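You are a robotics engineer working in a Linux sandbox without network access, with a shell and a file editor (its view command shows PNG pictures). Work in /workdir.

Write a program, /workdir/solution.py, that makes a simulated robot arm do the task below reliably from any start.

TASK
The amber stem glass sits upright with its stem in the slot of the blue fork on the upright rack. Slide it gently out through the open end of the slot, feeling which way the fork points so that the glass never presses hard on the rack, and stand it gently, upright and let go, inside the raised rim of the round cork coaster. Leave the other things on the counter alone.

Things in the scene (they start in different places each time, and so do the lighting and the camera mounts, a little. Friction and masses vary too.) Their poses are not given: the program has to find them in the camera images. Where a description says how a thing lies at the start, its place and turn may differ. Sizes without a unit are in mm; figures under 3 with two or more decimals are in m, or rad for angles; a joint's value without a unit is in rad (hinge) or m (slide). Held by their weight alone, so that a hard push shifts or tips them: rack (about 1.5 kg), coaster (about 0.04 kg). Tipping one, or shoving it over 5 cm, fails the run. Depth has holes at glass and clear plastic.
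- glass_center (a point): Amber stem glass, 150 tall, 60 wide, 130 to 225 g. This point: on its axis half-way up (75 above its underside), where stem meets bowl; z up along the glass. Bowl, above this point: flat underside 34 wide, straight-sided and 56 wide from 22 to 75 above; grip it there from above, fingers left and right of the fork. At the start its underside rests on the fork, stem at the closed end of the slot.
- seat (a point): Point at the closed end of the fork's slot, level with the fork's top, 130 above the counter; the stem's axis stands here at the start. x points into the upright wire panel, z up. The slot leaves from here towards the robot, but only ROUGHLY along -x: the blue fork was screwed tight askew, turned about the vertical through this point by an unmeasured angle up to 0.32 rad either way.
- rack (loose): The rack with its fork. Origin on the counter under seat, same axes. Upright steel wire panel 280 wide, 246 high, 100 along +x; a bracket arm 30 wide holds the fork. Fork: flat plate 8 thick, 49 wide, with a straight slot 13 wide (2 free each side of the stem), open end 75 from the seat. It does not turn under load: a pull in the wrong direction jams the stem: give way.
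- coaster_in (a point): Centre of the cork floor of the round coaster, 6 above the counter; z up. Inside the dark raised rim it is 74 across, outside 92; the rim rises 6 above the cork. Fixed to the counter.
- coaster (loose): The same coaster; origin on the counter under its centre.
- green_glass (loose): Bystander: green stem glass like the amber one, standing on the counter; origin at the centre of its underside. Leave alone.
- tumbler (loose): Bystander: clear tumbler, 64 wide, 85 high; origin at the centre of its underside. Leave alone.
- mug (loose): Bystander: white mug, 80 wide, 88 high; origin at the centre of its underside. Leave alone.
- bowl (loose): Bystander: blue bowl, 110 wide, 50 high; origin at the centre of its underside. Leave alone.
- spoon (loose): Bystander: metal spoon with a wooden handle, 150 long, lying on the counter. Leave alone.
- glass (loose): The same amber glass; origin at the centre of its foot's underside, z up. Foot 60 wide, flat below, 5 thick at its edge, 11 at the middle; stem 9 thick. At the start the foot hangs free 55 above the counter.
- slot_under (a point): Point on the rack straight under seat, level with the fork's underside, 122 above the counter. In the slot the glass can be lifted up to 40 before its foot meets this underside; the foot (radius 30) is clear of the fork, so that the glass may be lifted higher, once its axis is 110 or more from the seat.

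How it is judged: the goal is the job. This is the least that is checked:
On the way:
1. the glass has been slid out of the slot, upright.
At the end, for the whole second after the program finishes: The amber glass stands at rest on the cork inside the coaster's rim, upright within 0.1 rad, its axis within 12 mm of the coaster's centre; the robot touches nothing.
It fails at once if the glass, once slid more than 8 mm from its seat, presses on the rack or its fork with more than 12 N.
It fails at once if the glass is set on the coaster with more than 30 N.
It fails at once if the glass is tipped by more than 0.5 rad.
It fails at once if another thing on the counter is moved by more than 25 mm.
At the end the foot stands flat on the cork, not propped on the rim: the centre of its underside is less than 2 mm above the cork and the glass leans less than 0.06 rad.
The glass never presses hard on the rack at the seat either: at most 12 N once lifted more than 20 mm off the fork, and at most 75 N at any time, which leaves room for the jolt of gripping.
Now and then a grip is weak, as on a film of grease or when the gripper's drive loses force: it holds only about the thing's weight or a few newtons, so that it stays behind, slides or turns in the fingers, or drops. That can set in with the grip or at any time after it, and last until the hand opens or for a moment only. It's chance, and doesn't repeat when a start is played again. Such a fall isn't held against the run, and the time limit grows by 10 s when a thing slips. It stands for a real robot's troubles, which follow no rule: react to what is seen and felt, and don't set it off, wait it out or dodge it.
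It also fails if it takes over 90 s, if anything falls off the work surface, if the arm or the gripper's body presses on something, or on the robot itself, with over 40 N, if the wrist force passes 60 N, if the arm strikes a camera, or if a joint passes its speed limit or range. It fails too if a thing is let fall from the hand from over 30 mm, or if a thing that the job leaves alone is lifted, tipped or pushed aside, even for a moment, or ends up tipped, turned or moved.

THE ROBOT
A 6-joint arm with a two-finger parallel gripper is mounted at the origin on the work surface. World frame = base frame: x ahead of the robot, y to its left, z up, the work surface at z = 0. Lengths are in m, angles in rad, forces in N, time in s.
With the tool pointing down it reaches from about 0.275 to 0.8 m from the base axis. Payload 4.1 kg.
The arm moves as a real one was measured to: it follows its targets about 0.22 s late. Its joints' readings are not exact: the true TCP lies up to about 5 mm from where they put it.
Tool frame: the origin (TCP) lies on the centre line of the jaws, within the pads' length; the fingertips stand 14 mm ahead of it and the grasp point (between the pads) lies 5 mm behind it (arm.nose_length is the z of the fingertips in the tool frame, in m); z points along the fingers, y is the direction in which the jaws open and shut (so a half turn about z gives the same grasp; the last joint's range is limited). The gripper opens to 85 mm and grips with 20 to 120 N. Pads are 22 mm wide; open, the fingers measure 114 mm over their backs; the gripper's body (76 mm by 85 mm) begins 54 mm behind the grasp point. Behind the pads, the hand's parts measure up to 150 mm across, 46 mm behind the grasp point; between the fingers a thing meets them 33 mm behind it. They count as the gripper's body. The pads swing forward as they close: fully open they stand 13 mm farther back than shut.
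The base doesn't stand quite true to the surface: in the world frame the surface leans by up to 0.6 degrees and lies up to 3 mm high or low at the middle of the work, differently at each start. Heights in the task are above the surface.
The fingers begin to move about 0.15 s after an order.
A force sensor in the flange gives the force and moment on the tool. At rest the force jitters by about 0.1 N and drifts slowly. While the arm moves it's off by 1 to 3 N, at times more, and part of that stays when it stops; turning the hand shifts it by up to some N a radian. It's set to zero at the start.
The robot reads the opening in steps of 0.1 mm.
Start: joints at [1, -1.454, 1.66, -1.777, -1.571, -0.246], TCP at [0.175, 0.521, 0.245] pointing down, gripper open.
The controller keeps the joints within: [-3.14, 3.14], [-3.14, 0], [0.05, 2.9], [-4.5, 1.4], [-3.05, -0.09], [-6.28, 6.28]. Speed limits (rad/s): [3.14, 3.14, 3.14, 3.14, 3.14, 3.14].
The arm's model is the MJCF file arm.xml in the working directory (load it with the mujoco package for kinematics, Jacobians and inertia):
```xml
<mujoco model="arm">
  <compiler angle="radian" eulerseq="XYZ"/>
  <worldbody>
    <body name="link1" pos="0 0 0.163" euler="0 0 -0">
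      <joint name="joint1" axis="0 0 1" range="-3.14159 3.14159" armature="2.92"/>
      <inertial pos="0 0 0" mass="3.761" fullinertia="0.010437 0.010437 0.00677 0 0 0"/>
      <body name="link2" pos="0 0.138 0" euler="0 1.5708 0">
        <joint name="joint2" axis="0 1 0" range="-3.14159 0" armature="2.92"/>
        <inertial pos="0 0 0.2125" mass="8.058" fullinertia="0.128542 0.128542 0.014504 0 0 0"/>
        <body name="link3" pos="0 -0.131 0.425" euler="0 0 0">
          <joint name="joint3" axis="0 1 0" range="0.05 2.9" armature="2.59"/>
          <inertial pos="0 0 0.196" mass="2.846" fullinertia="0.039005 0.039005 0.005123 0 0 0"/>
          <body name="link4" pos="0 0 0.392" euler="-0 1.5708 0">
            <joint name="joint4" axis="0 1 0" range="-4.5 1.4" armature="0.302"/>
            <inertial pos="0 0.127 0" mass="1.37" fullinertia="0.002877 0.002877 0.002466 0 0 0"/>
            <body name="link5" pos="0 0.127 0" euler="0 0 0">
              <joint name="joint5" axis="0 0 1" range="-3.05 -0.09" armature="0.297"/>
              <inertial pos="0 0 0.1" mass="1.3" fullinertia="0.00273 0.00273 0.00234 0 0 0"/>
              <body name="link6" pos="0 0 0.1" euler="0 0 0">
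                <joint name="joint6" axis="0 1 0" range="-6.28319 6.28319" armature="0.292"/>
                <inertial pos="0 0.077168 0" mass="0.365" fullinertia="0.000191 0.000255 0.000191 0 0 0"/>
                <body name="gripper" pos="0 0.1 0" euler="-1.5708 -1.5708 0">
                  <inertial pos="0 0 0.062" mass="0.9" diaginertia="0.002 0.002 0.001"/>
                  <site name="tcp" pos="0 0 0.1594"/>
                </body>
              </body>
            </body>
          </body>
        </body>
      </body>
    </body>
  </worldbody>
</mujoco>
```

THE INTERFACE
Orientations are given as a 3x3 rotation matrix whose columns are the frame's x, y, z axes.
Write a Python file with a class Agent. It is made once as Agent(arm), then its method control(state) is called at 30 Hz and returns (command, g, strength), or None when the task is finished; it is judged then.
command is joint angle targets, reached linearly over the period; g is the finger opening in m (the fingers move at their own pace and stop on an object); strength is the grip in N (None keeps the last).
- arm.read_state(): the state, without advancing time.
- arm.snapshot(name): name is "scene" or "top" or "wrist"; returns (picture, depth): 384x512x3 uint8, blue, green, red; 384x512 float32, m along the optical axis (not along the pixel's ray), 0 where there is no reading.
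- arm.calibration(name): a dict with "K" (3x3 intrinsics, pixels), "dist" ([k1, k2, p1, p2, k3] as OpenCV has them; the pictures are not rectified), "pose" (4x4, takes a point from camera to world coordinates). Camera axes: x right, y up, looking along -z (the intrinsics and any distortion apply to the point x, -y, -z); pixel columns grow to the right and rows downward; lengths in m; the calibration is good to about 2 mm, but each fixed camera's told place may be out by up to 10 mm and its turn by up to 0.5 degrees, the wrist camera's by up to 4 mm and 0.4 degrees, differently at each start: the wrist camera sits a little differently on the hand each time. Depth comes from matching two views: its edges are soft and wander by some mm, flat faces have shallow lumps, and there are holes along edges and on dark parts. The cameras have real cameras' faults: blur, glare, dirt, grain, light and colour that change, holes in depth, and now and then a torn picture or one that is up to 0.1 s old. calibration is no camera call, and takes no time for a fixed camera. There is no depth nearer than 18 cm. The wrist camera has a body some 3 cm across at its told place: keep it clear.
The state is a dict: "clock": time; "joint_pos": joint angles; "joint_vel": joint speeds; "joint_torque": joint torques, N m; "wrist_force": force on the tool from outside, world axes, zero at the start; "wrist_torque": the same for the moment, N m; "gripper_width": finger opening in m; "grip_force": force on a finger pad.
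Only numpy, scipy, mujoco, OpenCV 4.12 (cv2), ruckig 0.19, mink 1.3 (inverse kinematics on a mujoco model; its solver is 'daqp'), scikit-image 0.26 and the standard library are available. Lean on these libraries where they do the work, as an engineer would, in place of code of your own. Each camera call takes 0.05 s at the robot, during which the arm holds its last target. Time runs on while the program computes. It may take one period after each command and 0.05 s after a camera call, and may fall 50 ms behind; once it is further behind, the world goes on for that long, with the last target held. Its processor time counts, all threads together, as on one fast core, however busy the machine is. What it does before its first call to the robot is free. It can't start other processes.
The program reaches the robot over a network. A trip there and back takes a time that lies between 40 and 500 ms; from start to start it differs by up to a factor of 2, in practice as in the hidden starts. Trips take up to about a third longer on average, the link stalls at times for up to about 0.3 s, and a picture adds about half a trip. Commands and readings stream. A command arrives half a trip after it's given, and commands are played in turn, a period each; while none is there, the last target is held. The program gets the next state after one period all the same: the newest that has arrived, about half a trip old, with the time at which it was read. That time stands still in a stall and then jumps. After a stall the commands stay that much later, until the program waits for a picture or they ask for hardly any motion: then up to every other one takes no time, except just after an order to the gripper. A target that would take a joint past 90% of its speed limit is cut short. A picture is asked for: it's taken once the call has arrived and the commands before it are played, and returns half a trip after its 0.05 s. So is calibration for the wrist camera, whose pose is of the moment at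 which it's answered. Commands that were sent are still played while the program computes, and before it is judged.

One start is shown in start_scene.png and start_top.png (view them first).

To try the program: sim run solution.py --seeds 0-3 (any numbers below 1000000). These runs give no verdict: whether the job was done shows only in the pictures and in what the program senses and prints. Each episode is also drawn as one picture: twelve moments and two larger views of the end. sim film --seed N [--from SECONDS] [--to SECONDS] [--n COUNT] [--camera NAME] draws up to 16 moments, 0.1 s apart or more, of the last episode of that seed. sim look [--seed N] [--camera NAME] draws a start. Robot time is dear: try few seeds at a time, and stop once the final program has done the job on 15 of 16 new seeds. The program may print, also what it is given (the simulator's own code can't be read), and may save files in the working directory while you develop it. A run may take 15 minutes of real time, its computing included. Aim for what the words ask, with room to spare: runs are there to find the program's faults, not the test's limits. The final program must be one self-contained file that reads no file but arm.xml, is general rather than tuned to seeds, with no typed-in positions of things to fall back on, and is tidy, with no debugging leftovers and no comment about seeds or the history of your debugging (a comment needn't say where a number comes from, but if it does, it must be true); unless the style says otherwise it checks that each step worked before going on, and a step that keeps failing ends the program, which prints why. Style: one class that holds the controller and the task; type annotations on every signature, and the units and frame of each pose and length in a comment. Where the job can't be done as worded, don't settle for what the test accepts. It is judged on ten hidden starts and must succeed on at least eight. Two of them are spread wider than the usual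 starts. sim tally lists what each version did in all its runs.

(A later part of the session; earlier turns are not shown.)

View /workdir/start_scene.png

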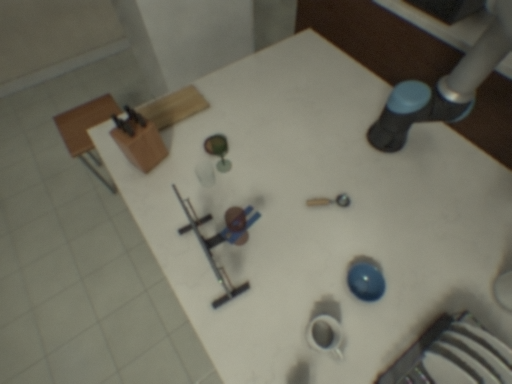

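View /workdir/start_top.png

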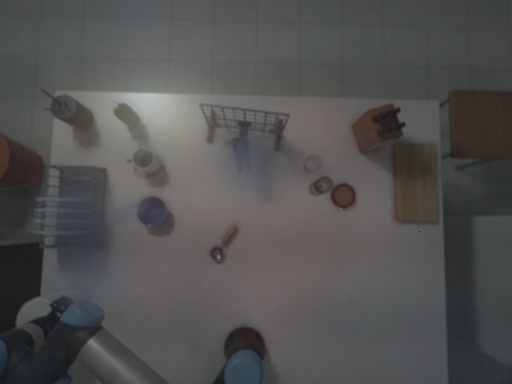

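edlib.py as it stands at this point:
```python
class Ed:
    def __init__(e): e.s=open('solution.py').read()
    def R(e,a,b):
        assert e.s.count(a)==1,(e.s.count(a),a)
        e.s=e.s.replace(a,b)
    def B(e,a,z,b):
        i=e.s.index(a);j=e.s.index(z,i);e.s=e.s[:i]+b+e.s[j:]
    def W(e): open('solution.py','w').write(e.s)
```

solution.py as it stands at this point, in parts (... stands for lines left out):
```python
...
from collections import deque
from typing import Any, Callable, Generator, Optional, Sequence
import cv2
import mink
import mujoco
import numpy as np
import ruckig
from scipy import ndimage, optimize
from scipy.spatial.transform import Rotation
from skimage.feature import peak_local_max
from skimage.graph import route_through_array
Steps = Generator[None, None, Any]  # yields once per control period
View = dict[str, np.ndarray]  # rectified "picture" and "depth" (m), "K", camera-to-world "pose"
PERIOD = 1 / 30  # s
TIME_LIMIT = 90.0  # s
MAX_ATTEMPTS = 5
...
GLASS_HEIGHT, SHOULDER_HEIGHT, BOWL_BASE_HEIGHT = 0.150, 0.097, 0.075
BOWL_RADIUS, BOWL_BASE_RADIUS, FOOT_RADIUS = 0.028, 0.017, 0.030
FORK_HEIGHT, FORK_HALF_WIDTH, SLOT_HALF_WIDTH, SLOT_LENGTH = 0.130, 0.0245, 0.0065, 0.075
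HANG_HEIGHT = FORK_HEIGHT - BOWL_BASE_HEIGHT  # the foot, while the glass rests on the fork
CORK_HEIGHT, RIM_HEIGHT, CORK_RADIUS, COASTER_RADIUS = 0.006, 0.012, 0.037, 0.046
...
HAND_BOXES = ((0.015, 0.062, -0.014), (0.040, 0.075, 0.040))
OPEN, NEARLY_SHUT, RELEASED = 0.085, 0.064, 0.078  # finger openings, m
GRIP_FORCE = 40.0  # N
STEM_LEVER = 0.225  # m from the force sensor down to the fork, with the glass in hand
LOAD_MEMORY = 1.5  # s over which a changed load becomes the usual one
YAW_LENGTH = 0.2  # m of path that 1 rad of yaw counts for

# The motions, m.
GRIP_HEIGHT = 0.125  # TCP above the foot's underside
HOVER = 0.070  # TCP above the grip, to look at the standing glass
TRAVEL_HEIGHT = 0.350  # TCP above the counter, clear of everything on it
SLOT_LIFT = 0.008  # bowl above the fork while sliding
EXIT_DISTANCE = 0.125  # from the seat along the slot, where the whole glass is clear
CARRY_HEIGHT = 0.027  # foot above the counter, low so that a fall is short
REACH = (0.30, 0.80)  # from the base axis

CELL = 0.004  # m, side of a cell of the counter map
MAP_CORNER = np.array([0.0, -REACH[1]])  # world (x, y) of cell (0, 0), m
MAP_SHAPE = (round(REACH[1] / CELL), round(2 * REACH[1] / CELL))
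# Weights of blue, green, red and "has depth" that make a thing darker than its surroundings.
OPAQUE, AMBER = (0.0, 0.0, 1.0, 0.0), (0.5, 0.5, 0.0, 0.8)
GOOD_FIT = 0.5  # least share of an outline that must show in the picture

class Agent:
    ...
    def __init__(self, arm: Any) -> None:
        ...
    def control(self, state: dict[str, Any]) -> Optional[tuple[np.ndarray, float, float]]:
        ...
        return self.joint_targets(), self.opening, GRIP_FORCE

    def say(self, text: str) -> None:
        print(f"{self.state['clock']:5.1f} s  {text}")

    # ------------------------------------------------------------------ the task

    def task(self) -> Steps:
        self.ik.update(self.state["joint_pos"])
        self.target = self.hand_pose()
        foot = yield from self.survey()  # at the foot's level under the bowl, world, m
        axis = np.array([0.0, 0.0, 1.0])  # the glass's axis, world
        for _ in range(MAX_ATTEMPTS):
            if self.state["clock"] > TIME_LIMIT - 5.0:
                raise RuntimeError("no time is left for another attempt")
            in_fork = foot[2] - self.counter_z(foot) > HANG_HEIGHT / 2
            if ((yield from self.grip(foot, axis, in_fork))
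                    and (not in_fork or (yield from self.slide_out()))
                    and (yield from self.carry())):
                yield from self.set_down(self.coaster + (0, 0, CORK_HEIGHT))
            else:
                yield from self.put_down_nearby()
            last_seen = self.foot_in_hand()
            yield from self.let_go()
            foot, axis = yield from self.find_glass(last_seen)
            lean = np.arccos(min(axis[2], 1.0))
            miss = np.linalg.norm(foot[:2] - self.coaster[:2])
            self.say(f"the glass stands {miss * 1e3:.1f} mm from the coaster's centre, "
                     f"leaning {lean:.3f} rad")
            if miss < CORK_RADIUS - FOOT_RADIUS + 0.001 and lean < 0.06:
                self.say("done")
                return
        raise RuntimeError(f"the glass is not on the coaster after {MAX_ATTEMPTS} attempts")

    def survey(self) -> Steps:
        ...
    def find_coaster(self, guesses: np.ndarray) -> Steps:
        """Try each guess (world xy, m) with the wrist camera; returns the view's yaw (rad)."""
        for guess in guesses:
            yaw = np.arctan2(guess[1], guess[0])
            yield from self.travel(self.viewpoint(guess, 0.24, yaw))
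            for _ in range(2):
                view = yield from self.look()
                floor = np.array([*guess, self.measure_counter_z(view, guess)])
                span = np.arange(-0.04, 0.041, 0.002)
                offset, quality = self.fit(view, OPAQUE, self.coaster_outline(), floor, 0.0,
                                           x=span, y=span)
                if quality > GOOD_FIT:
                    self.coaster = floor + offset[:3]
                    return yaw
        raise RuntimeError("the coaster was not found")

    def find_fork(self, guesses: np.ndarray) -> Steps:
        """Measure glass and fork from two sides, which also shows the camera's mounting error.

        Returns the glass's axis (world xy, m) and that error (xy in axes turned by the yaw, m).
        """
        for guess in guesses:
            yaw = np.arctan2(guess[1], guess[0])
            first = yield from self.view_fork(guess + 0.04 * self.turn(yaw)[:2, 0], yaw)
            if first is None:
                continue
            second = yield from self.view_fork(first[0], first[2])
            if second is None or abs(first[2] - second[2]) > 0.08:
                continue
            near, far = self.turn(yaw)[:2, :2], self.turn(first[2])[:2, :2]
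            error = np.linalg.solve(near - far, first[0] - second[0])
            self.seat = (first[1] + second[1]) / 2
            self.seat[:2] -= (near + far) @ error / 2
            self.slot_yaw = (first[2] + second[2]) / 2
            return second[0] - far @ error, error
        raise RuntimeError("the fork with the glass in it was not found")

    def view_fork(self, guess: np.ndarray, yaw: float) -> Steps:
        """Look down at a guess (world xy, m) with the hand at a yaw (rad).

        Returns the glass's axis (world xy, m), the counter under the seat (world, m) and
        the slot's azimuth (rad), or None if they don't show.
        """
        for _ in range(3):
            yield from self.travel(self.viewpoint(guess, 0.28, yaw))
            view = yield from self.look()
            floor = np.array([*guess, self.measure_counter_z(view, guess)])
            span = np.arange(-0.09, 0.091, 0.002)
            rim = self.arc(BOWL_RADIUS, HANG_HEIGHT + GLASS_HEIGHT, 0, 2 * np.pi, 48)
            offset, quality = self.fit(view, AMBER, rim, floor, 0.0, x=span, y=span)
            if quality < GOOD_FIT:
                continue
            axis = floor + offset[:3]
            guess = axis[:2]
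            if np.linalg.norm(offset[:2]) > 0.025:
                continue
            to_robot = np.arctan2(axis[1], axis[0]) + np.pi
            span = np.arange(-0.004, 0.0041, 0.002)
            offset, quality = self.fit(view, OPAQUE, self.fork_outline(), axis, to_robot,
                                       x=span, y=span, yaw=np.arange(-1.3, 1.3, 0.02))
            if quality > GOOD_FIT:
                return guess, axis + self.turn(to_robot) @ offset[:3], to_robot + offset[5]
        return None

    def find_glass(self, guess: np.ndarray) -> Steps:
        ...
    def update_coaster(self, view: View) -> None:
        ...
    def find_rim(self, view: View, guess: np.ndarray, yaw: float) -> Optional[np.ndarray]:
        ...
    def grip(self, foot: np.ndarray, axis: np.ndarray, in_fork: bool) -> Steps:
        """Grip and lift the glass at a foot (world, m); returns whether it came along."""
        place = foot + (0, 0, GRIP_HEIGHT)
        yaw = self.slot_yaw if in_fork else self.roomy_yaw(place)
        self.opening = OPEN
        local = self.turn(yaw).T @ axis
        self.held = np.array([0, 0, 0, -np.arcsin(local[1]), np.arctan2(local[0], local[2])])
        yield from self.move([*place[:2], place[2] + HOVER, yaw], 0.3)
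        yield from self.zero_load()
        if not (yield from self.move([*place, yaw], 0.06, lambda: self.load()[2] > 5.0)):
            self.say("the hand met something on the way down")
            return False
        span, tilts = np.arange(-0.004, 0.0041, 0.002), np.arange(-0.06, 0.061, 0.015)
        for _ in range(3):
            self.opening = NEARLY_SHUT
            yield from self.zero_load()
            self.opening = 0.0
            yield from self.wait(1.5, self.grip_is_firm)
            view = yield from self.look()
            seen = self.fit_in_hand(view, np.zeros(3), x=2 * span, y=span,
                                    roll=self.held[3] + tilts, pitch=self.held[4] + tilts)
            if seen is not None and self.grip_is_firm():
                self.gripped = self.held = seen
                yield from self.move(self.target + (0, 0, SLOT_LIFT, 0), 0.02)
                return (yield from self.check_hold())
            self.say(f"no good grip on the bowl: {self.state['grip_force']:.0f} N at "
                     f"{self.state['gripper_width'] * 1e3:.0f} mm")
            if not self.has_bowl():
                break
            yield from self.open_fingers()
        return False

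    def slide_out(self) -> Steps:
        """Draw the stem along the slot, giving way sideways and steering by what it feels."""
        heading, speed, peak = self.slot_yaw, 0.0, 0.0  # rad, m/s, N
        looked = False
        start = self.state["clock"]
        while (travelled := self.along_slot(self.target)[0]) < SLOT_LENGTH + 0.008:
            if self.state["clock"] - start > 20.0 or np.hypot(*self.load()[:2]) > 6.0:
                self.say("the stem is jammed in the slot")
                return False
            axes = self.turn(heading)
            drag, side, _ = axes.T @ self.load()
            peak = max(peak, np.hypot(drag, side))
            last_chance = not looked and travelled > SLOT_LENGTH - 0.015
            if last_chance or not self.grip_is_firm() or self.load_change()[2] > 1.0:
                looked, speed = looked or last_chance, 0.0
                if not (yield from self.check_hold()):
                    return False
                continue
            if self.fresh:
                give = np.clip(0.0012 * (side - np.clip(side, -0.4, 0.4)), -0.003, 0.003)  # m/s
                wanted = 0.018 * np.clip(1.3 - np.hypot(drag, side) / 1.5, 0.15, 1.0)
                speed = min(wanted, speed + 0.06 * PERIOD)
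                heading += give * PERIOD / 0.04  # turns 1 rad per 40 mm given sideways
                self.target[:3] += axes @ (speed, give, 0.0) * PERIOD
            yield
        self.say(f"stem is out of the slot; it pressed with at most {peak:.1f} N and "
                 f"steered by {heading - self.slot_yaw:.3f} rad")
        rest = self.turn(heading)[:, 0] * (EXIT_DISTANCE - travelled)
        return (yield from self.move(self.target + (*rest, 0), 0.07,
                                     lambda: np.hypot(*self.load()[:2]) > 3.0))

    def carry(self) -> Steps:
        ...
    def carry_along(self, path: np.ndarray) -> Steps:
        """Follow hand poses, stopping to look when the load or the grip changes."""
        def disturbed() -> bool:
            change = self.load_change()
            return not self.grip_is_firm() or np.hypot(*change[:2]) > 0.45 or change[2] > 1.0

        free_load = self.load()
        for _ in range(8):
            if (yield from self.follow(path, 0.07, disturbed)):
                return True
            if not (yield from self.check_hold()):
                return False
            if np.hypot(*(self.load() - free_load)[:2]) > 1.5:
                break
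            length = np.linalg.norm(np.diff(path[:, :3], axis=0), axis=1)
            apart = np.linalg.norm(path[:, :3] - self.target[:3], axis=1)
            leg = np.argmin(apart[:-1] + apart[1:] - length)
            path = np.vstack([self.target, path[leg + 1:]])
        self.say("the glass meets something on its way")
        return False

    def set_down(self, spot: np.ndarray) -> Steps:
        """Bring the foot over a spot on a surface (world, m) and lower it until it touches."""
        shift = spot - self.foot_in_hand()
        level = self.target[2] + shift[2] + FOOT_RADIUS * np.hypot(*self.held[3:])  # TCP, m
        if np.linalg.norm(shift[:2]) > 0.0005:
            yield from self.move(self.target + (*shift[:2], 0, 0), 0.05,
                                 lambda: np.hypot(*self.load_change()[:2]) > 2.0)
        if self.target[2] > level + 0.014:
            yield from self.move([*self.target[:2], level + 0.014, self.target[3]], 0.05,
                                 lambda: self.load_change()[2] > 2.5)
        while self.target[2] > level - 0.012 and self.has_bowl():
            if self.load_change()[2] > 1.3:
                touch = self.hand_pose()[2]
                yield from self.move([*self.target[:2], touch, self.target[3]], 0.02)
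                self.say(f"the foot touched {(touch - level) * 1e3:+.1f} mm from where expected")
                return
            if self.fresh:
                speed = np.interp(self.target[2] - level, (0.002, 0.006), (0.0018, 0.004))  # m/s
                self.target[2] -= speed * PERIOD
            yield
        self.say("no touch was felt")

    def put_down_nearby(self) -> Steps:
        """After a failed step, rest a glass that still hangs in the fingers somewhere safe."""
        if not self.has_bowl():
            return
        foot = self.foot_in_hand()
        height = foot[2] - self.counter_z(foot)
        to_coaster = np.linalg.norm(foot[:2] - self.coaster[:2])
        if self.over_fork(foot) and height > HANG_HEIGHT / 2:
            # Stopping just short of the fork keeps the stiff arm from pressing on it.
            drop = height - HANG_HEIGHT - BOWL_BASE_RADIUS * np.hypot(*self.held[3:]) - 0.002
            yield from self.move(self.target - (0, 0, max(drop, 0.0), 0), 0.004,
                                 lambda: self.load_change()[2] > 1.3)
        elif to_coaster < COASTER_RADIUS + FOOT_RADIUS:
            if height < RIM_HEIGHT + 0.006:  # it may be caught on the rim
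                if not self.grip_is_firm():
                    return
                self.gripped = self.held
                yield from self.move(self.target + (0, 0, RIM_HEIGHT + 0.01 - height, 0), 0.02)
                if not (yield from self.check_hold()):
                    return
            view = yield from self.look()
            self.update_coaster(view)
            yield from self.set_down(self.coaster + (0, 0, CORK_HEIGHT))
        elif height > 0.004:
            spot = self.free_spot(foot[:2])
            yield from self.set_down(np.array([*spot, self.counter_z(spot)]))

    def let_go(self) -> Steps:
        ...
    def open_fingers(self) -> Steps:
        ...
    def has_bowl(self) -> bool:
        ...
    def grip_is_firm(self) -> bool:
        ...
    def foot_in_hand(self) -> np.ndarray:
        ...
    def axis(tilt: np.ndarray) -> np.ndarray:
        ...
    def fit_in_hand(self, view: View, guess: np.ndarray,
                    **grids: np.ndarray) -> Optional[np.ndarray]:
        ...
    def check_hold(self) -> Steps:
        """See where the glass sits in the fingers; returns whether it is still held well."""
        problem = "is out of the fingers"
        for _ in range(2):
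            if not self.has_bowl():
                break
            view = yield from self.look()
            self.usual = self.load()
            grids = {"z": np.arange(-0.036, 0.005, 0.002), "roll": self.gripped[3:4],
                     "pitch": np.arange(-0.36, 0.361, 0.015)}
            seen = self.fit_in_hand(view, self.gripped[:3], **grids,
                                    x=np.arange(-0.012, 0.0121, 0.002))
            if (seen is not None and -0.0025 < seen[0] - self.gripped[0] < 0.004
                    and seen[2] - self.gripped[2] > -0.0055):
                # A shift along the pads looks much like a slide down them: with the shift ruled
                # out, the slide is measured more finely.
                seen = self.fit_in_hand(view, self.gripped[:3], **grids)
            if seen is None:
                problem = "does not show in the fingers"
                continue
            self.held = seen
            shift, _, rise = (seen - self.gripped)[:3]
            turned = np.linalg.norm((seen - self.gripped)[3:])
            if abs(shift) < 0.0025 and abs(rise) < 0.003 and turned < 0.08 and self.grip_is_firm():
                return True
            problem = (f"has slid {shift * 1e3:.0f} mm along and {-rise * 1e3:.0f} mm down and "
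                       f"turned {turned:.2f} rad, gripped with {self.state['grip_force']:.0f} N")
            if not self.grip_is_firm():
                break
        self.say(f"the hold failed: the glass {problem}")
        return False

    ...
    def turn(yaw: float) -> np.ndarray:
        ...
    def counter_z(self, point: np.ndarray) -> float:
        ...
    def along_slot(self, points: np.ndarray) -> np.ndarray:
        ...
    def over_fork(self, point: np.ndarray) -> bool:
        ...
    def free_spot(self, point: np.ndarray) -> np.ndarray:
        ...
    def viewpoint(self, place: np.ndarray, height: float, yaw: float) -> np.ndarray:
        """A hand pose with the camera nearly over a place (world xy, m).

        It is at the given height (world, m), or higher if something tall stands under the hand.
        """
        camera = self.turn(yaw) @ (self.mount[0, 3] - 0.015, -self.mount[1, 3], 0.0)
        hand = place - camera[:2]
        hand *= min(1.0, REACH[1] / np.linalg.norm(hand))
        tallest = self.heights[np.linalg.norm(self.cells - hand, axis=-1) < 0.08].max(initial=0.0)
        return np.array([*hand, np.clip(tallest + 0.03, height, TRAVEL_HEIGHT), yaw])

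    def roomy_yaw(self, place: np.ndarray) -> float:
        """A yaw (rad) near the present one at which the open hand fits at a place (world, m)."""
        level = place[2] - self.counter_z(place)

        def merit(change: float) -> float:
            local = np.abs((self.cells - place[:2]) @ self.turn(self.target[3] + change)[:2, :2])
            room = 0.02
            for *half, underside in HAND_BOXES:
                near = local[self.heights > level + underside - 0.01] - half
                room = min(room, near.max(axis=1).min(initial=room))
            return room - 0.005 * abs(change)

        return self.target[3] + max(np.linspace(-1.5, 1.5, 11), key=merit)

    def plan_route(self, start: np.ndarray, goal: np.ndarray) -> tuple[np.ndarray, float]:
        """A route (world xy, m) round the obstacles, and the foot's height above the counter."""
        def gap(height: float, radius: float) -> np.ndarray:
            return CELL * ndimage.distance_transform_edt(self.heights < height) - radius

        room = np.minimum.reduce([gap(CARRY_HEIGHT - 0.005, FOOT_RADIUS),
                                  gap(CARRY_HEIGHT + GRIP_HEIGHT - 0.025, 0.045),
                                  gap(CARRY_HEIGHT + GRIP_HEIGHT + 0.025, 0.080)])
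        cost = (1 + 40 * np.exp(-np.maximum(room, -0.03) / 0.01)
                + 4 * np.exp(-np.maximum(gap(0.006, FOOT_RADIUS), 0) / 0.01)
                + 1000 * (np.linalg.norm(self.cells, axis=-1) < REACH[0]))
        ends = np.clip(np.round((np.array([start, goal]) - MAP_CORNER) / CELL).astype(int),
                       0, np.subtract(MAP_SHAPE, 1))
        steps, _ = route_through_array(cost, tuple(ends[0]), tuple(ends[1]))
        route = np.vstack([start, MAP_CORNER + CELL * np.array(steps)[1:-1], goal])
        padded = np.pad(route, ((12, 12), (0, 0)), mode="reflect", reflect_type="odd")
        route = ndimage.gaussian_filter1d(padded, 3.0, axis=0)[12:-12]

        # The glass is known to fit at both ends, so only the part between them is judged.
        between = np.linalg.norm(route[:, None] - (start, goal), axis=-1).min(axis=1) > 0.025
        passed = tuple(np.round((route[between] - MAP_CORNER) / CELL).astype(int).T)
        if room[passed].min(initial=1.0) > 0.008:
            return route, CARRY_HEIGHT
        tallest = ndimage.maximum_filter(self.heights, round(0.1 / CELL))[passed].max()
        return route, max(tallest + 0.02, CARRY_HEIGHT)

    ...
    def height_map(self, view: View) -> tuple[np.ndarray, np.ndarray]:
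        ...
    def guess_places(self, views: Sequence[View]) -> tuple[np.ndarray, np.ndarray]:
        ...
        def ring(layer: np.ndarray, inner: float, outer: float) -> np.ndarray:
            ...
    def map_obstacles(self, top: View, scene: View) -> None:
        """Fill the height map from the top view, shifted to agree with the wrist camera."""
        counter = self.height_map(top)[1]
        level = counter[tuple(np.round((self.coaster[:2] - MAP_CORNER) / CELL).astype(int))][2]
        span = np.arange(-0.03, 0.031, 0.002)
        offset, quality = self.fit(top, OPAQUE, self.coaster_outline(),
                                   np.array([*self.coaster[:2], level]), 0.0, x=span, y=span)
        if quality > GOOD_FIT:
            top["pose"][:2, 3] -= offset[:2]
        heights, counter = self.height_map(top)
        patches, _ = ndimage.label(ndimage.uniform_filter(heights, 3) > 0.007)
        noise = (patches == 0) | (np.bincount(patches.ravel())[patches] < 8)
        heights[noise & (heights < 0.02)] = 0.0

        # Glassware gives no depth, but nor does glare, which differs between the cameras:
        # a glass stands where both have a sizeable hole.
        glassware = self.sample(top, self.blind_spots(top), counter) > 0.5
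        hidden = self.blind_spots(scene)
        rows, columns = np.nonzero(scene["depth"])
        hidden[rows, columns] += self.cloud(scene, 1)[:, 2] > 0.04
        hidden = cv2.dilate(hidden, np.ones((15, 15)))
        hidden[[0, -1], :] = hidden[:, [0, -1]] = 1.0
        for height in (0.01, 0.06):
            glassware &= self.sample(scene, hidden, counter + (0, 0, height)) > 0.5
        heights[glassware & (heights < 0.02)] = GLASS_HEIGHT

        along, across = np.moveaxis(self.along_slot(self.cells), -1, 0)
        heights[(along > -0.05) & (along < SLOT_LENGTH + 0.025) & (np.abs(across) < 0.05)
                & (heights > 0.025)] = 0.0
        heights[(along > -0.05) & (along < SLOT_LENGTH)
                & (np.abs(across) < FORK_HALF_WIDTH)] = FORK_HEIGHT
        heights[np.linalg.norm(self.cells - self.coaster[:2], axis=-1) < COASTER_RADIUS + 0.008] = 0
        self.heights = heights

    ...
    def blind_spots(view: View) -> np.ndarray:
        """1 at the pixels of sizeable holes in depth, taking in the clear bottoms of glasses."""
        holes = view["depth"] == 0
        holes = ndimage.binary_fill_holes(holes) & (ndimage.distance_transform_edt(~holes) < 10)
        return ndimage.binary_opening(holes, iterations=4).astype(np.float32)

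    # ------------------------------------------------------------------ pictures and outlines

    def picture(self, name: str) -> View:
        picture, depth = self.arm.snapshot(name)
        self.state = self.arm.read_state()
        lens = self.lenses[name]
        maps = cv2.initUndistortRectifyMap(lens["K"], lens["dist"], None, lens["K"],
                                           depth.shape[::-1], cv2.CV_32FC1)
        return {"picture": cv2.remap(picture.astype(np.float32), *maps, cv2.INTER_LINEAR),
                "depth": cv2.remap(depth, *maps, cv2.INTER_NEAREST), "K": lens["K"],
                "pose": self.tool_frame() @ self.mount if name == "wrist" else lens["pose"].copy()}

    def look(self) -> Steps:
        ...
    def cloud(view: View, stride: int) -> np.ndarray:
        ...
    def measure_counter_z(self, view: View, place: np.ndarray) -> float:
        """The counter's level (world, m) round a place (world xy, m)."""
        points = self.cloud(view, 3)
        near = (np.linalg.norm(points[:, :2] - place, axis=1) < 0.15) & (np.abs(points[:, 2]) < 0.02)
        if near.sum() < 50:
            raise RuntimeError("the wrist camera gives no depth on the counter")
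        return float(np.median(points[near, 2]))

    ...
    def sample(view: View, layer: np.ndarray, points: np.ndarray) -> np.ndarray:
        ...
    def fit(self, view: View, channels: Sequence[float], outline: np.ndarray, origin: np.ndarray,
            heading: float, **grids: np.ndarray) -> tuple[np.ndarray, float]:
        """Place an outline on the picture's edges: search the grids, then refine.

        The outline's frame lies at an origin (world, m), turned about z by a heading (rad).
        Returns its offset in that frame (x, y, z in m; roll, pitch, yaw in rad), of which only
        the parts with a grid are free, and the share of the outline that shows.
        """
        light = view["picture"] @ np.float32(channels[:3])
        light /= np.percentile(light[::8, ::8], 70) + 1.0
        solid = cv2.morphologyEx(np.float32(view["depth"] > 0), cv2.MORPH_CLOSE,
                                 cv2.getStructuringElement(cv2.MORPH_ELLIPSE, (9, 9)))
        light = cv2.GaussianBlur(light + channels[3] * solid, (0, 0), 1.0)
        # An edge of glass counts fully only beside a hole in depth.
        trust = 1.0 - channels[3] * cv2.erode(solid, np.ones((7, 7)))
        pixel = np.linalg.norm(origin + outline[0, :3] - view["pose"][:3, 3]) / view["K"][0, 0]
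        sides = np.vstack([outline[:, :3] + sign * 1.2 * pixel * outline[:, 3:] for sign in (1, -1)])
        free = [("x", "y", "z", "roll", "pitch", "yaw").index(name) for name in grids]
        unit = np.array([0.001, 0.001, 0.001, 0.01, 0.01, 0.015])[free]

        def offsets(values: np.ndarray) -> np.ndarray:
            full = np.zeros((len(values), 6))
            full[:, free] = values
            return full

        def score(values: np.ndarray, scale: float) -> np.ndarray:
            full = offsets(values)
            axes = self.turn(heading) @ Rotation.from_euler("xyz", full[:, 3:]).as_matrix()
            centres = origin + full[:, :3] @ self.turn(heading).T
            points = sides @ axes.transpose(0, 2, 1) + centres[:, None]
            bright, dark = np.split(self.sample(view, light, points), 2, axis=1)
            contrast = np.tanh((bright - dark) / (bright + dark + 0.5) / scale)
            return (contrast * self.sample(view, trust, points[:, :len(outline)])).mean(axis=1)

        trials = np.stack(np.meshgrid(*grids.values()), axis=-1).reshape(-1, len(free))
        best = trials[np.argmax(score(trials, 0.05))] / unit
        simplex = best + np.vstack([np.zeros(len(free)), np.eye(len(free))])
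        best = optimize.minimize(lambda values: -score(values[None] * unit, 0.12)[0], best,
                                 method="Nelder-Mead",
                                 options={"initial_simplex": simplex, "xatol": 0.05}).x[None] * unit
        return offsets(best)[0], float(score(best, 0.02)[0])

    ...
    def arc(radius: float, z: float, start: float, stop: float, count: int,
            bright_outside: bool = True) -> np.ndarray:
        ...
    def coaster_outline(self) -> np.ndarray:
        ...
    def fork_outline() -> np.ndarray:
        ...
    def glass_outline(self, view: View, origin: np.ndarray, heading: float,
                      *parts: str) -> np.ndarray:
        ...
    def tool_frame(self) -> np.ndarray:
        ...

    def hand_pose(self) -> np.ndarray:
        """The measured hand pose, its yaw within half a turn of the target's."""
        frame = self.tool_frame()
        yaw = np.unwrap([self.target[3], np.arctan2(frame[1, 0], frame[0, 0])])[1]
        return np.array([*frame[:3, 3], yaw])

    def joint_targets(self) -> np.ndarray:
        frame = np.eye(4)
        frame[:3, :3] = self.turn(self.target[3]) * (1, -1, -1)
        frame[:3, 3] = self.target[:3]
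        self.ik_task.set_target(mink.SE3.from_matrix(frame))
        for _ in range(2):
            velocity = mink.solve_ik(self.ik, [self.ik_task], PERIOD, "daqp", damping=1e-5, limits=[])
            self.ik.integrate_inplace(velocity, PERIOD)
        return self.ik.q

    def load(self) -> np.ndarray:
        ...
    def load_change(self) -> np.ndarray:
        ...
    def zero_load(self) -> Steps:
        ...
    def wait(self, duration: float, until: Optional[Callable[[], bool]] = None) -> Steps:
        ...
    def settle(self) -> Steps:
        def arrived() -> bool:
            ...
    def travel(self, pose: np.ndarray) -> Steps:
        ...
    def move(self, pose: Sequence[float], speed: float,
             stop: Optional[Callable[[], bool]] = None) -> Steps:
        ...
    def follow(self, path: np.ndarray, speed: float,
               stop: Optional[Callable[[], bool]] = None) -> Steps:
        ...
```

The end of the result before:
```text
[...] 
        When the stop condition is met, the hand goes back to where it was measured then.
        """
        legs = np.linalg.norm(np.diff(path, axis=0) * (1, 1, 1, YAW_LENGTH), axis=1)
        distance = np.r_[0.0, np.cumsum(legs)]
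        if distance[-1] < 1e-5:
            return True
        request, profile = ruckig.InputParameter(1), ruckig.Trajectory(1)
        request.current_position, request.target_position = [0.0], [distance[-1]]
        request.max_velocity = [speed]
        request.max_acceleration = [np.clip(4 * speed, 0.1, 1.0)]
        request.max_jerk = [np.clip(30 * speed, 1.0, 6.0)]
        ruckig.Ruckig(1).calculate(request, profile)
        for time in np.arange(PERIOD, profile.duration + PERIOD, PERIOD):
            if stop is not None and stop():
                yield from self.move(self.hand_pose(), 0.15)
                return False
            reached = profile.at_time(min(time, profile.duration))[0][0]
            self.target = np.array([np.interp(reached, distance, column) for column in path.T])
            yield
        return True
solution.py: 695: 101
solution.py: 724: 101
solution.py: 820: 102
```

```bash
cd /workdir; cat > ed.py <<'E'
from edlib import Ed
e=Ed()
e.R('''TRAVEL_HEIGHT = 0.350  # TCP above the counter, clear of everything on it''','''COASTER_VIEW_Z, FORK_VIEW_Z = 0.240, 0.280  # TCP, world, to look down at them
TRAVEL_Z = 0.350  # TCP, world, above the things on the counter''')
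e.s=e.s.replace('TRAVEL_HEIGHT','TRAVEL_Z')
e.R('self.viewpoint(guess, 0.24, yaw)','self.viewpoint(guess, COASTER_VIEW_Z, yaw)')
e.R('self.viewpoint(guess, 0.28, yaw)','self.viewpoint(guess, FORK_VIEW_Z, yaw)')
e.R('''CELL = 0.004''','''SLIDE_SPEED, CARRY_SPEED = 0.018, 0.070  # m/s

# What is felt, N.
SIDE_NOISE = 0.4  # a smaller sideways load is not taken for contact
WEIGHT_LOST = 1.0  # rise in the upward load that may mean a slip
TOUCH = 1.3  # rise in the upward load when the glass meets a surface
BLOCKED = 2.5  # change of load that stops a free motion
JAMMED = 6.0  # load that stops a slide or an approach
GIVE = 0.0012  # m/s of giving way for each N on the stem

CELL = 0.004''')
e.R('REACH = (0.30, 0.80)  # from the base axis\n\n','REACH = (0.30, 0.80)  # from the base axis\n')
e.R('lambda: self.load()[2] > 5.0','lambda: self.load()[2] > JAMMED')
e.R('np.hypot(*self.load()[:2]) > 6.0','np.hypot(*self.load()[:2]) > JAMMED')
e.R('self.load_change()[2] > 1.0:','self.load_change()[2] > WEIGHT_LOST:')
e.R('''                give = np.clip(0.0012 * (side - np.clip(side, -0.4, 0.4)), -0.003, 0.003)  # m/s
                wanted = 0.018 * np.clip''','''                push = side - np.clip(side, -SIDE_NOISE, SIDE_NOISE)
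                give = np.clip(GIVE * push, -0.003, 0.003)  # m/s
                wanted = SLIDE_SPEED * np.clip''')
e.R('''(*rest, 0), 0.07,
                                     lambda: np.hypot(*self.load()[:2]) > 3.0))''','''(*rest, 0), CARRY_SPEED,
                                     lambda: np.hypot(*self.load()[:2]) > BLOCKED))''')
e.R('''            return not self.grip_is_firm() or np.hypot(*change[:2]) > 0.45 or change[2] > 1.0''','''            return (not self.grip_is_firm() or change[2] > WEIGHT_LOST
                    or np.hypot(*change[:2]) > 1.1 * SIDE_NOISE)''')
e.R('self.follow(path, 0.07, disturbed)','self.follow(path, CARRY_SPEED, disturbed)')
e.R('(self.load() - free_load)[:2]) > 1.5','(self.load() - free_load)[:2]) > TOUCH')
e.R('self.load_change()[:2]) > 2.0','self.load_change()[:2]) > BLOCKED')
e.R('self.load_change()[2] > 2.5','self.load_change()[2] > BLOCKED')
e.s=e.s.replace('self.load_change()[2] > 1.3','self.load_change()[2] > TOUCH')
e.B('''            first = yield from self.view_fork(guess + 0.04''','''        raise RuntimeError("the fork with''','''            for _ in range(2):
                # The guess is on the prongs, some 40 mm nearer to the robot than the seat.
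                first = yield from self.view_fork(guess + 0.04 * self.turn(yaw)[:2, 0], yaw)
                if first is None:
                    break
                axis_a, seat_a, slot_a = first
                second = yield from self.view_fork(axis_a, slot_a)
                if second is None:
                    continue
                axis_b, seat_b, slot_b = second
                turn_a, turn_b = self.turn(yaw)[:2, :2], self.turn(slot_a)[:2, :2]
                error = np.linalg.solve(turn_a - turn_b, axis_a - axis_b)
                if abs(slot_a - slot_b) < 0.06 and np.linalg.norm(error) < 0.01:
                    self.seat = (seat_a + seat_b) / 2
                    self.seat[:2] -= (turn_a + turn_b) @ error / 2
                    self.slot_yaw = (slot_a + slot_b) / 2
                    return axis_b - turn_b @ error, error
''')
e.R('''        return self.target[3] + max(np.linspace(-1.5, 1.5, 11), key=merit)
''','''        limit = np.arctan2(place[1], place[0]) + 5.5  # rad, within the last joint's range
        changes = np.minimum(np.linspace(-1.5, 1.5, 11), limit - self.target[3])
        return self.target[3] + max(changes, key=merit)
''')
e.R('''        near = (np.linalg.norm(points[:, :2] - place, axis=1) < 0.15) & (np.abs(points[:, 2]) < 0.02)
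''','''        near = np.linalg.norm(points[:, :2] - place, axis=1) < 0.15
        near &= np.abs(points[:, 2]) < 0.02
''')
e.R('''        sides = np.vstack([outline[:, :3] + sign * 1.2 * pixel * outline[:, 3:] for sign in (1, -1)])
''','''        step = 1.2 * pixel * outline[:, 3:]  # m, to either side of each edge
        sides = np.vstack([outline[:, :3] + step, outline[:, :3] - step])
''')
e.R('''"daqp", damping=1e-5, limits=[])''','''"daqp",
                                     damping=1e-5, limits=[])''')
e.R('''    def task(self) -> Steps:
''','''    def task(self) -> Steps:
        """Survey, then grip, move, let go and look until the glass stands on the coaster."""
''')
e.R('''    def joint_targets(self) -> np.ndarray:
''','''    def joint_targets(self) -> np.ndarray:
        """The joint angles (rad) for the target hand pose."""
''')
e.R('''    def picture(self, name: str) -> View:
''','''    def picture(self, name: str) -> View:
        """The named camera's view, with the lens's distortion taken out."""
''')
e.R('''        """A route (world xy, m) round the obstacles, and the foot's height above the counter."""
        def gap(height: float, radius: float) -> np.ndarray:
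''','''        """A route (world xy, m) round the obstacles, and the foot's height (m) for it."""
        def gap(height: float, radius: float) -> np.ndarray:
            """Per cell, the room (m) between a disc and all things of at least a height."""
''')
e.R('''        room = np.minimum.reduce([gap(CARRY''','''        # The glass, the fingers and the hand's body each need their own room.
        room = np.minimum.reduce([gap(CARRY''')
e.R('''        along, across = np.moveaxis(self.along_slot(self.cells), -1, 0)
''','''        # The fork is known better from close up, and the amber glass and coaster are no obstacles.
        along, across = np.moveaxis(self.along_slot(self.cells), -1, 0)
''')
e.R('f"stem is out of the slot;','f"the stem is out of the slot;')
e.R('f"the stem is out of the slot; it pressed with at most {peak:.1f} N and "','f"the stem is out of the slot; it pressed with at most {peak:.1f} N and "')
e.W()
E
python ed.py; awk 'length>100{print FNR": "length}' solution.py; sim run solution.py --seeds 100-103
```

```text
seed 100: ran (45.3 s, 2.68 s of it while the program computed)
  peaks (forces smoothed over 0.04 s; joint_speed as a share of its limit): {'wrist_N': 5.73, 'joint_speed': 0.55}
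  printed:
     13.6 s  coaster at [ 0.587 -0.213 -0.003], seat at [ 0.683  0.111 -0.004], slot towards 2.997 rad
     25.9 s  the stem is out of the slot; it pressed with at most 0.1 N and steered by 0.000 rad
     26.9 s  carrying the glass 27 mm above the counter
     40.8 s  the foot touched -0.3 mm from where expected
     43.2 s  the glass stands 1.5 mm from the coaster's centre, leaning 0.002 rad
     43.2 s  done
seed 101: ran (53.43 s, 4.88 s of it while the program computed)
  peaks (forces smoothed over 0.04 s; joint_speed as a share of its limit): {'wrist_N': 5.3, 'joint_speed': 0.55}
  printed:
     13.5 s  coaster at [ 0.414 -0.29  -0.003], seat at [ 0.668 -0.038 -0.004], slot towards 2.905 rad
     24.1 s  the hold failed: the glass has slid 0 mm along and 8 mm down and turned 0.01 rad, gripped with 43 N
     26.5 s  the glass stands 329.4 mm from the coaster's centre, leaning 0.015 rad
     34.7 s  the stem is out of the slot; it pressed with at most 0.2 N and steered by 0.000 rad
     35.7 s  carrying the glass 27 mm above the counter
     48.6 s  the foot touched -0.3 mm from where expected
     50.7 s  the glass stands 1.7 mm from the coaster's centre, leaning 0.019 rad
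     50.7 s  done
seed 102: ran (49.55 s, 3.17 s of it while the program computed)
  peaks (forces smoothed over 0.04 s; joint_speed as a share of its limit): {'wrist_N': 5.63, 'joint_speed': 0.55}
  printed:
     16.0 s  coaster at [ 0.4   -0.375 -0.009], seat at [ 0.537  0.101 -0.006], slot towards 3.361 rad
     28.4 s  the stem is out of the slot; it pressed with at most 0.1 N and steered by 0.000 rad
     29.4 s  carrying the glass 27 mm above the counter
     44.9 s  the foot touched +0.0 mm from where expected
     47.1 s  the glass stands 2.0 mm from the coaster's centre, leaning 0.013 rad
     47.1 s  done
seed 103: ran (39.26 s, 2.38 s of it while the program computed)
  peaks (forces smoothed over 0.04 s; joint_speed as a share of its limit): {'wrist_N': 5.69, 'joint_speed': 0.54}
  printed:
     13.2 s  coaster at [ 0.499 -0.112 -0.006], seat at [ 0.679 -0.03  -0.007], slot towards 3.736 rad
     25.2 s  the stem is out of the slot; it pressed with at most 0.3 N and steered by 0.000 rad
     26.2 s  carrying the glass 27 mm above the counter
     35.1 s  the foot touched -0.1 mm from where expected
     37.3 s  the glass stands 1.9 mm from the coaster's centre, leaning 0.014 rad
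     37.3 s  done
seed 100 drawn, picture: /workdir/pics/film_28_100.png
seed 101 drawn, picture: /workdir/pics/film_28_101.png
seed 102 drawn, picture: /workdir/pics/film_28_102.png
seed 103 drawn, picture: /workdir/pics/film_28_103.png
4 run
```

View /workdir/pics/film_28_101.png

```bash
cd /workdir; sim run solution.py --seeds 104-107; sim run solution.py --seeds 108-111
```

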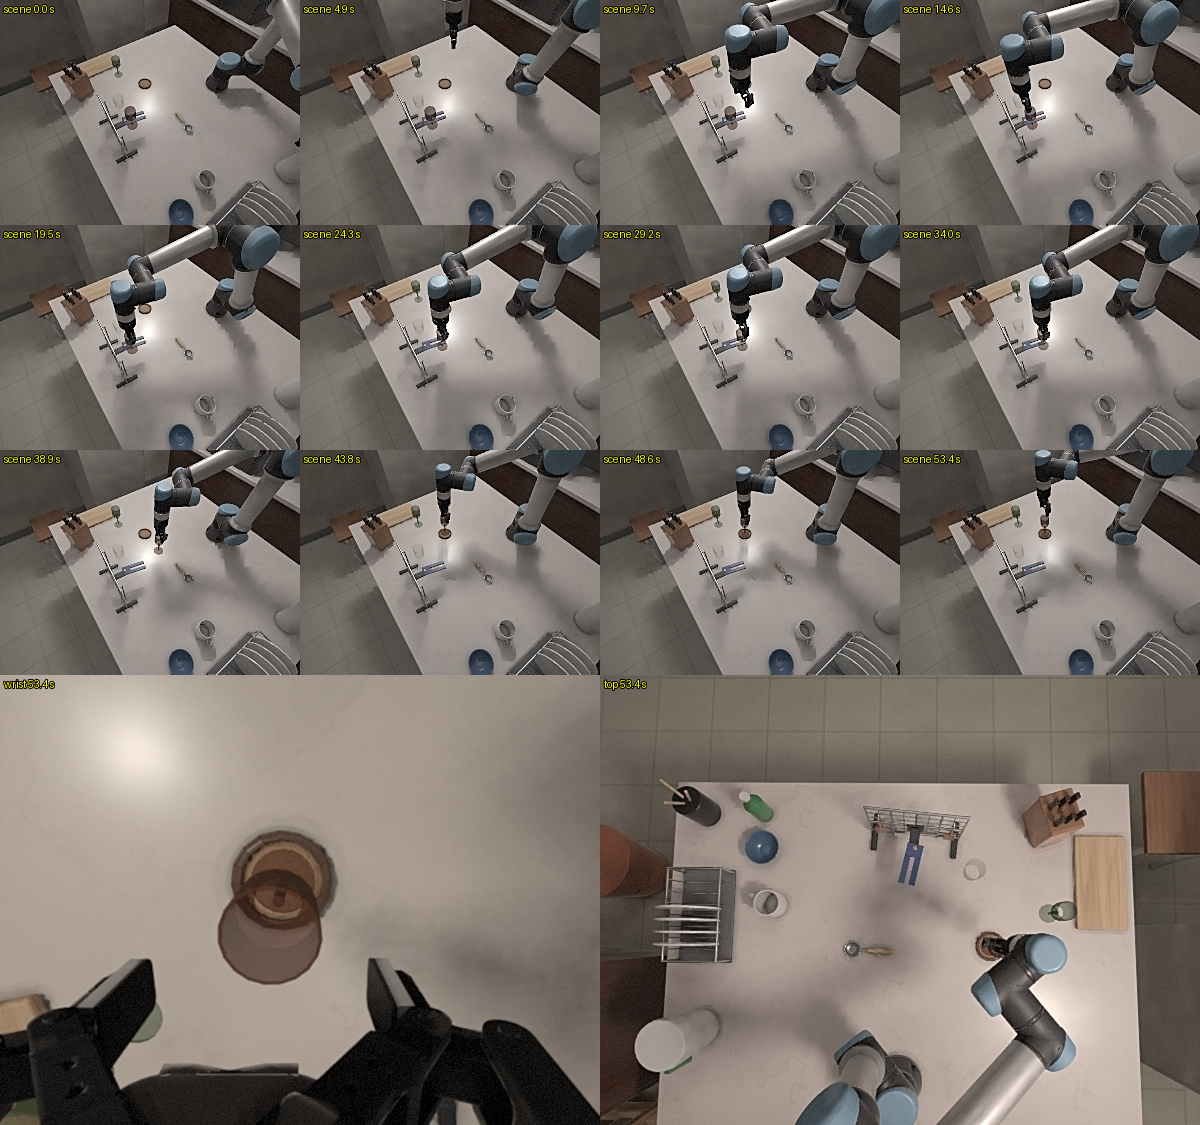

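```text
seed 104: ran (47.63 s, 2.33 s of it while the program computed)
  peaks (forces smoothed over 0.04 s; joint_speed as a share of its limit): {'wrist_N': 3.36, 'joint_speed': 0.55}
  printed:
     14.9 s  coaster at [ 0.623 -0.284 -0.005], seat at [ 0.616  0.088 -0.003], slot towards 2.675 rad
     27.0 s  the stem is out of the slot; it pressed with at most 0.1 N and steered by 0.000 rad
     28.0 s  carrying the glass 27 mm above the counter
     43.3 s  the foot touched +0.5 mm from where expected
     45.5 s  the glass stands 2.4 mm from the coaster's centre, leaning 0.007 rad
     45.5 s  done
seed 105: ran (48.78 s, 2.94 s of it while the program computed)
  peaks (forces smoothed over 0.04 s; joint_speed as a share of its limit): {'wrist_N': 4.68, 'joint_speed': 0.55}
  printed:
     15.0 s  coaster at [ 0.496 -0.301  0.   ], seat at [ 0.697  0.094 -0.002], slot towards 2.778 rad
     27.9 s  the stem is out of the slot; it pressed with at most 0.1 N and steered by 0.000 rad
     28.9 s  carrying the glass 27 mm above the counter
     44.5 s  the foot touched -0.5 mm from where expected
     46.6 s  the glass stands 0.5 mm from the coaster's centre, leaning 0.004 rad
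     46.6 s  done
seed 106: ran (44.45 s, 2.85 s of it while the program computed)
  peaks (forces smoothed over 0.04 s; joint_speed as a share of its limit): {'wrist_N': 7.41, 'joint_speed': 0.54}
  printed:
     13.7 s  coaster at [ 0.475 -0.168 -0.003], seat at [ 0.62   0.103 -0.002], slot towards 3.366 rad
     26.4 s  the stem is out of the slot; it pressed with at most 0.1 N and steered by 0.000 rad
     27.5 s  carrying the glass 27 mm above the counter
     39.8 s  the foot touched -0.3 mm from where expected
     42.3 s  the glass stands 0.8 mm from the coaster's centre, leaning 0.009 rad
     42.3 s  done
seed 107: ran (45.7 s, 2.58 s of it while the program computed)
  peaks (forces smoothed over 0.04 s; joint_speed as a share of its limit): {'wrist_N': 3.58, 'joint_speed': 0.55}
  printed:
     13.6 s  coaster at [ 0.566 -0.333 -0.003], seat at [ 0.642  0.015 -0.004], slot towards 2.850 rad
     25.6 s  the stem is out of the slot; it pressed with at most 0.2 N and steered by 0.000 rad
     26.6 s  carrying the glass 27 mm above the counter
     41.5 s  the foot touched -0.1 mm from where expected
     43.7 s  the glass stands 2.0 mm from the coaster's centre, leaning 0.007 rad
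     43.7 s  done
seed 104 drawn, picture: /workdir/pics/film_32_104.png
seed 105 drawn, picture: /workdir/pics/film_32_105.png
seed 106 drawn, picture: /workdir/pics/film_32_106.png
seed 107 drawn, picture: /workdir/pics/film_32_107.png
4 run
seed 108: ran (45.83 s, 2.28 s of it while the program computed)
  peaks (forces smoothed over 0.04 s; joint_speed as a share of its limit): {'wrist_N': 4.79, 'joint_speed': 0.56}
  printed:
     14.4 s  coaster at [ 0.519 -0.237 -0.003], seat at [ 0.617  0.136 -0.001], slot towards 2.590 rad
     25.9 s  the stem is out of the slot; it pressed with at most 0.1 N and steered by 0.000 rad
     26.9 s  carrying the glass 27 mm above the counter
     41.5 s  the foot touched +0.4 mm from where expected
     43.7 s  the glass stands 1.2 mm from the coaster's centre, leaning 0.011 rad
     43.7 s  done
seed 109: ran (45.51 s, 2.56 s of it while the program computed)
  peaks (forces smoothed over 0.04 s; joint_speed as a share of its limit): {'wrist_N': 4.3, 'joint_speed': 0.55}
  printed:
     13.8 s  coaster at [ 0.63  -0.216  0.002], seat at [ 0.675  0.097 -0.001], slot towards 2.997 rad
     25.9 s  the stem is out of the slot; it pressed with at most 0.2 N and steered by 0.000 rad
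     26.9 s  carrying the glass 27 mm above the counter
     40.9 s  the foot touched -0.0 mm from where expected
     43.4 s  the glass stands 1.4 mm from the coaster's centre, leaning 0.005 rad
     43.4 s  done
seed 110: ran (58.27 s, 4.06 s of it while the program computed)
  peaks (forces smoothed over 0.04 s; joint_speed as a share of its limit): {'wrist_N': 8.35, 'joint_speed': 0.55}
  printed:
     13.7 s  coaster at [ 0.412 -0.221 -0.001], seat at [0.63  0.164 0.   ], slot towards 3.217 rad
     19.8 s  the hold failed: the glass has slid 0 mm along and 2 mm down and turned 0.01 rad, gripped with 23 N
     23.7 s  the glass stands 440.0 mm from the coaster's centre, leaning 0.009 rad
     36.3 s  the stem is out of the slot; it pressed with at most 0.1 N and steered by 0.000 rad
     37.3 s  carrying the glass 27 mm above the counter
     53.7 s  the foot touched -0.4 mm from where expected
     56.1 s  the glass stands 0.5 mm from the coaster's centre, leaning 0.010 rad
     56.1 s  done
seed 111: ran (42.14 s, 2.42 s of it while the program computed)
  peaks (forces smoothed over 0.04 s; joint_speed as a share of its limit): {'wrist_N': 6.17, 'joint_speed': 0.55}
  printed:
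     14.6 s  coaster at [ 0.405 -0.172  0.002], seat at [0.597 0.011 0.   ], slot towards 3.611 rad
     26.7 s  the stem is out of the slot; it pressed with at most 0.1 N and steered by 0.000 rad
     27.6 s  carrying the glass 27 mm above the counter
     37.8 s  the foot touched -0.0 mm from where expected
     40.0 s  the glass stands 1.7 mm from the coaster's centre, leaning 0.006 rad
     40.0 s  done
seed 108 drawn, picture: /workdir/pics/film_36_108.png
seed 109 drawn, picture: /workdir/pics/film_36_109.png
seed 110 drawn, picture: /workdir/pics/film_36_110.png
seed 111 drawn, picture: /workdir/pics/film_36_111.png
4 run
```

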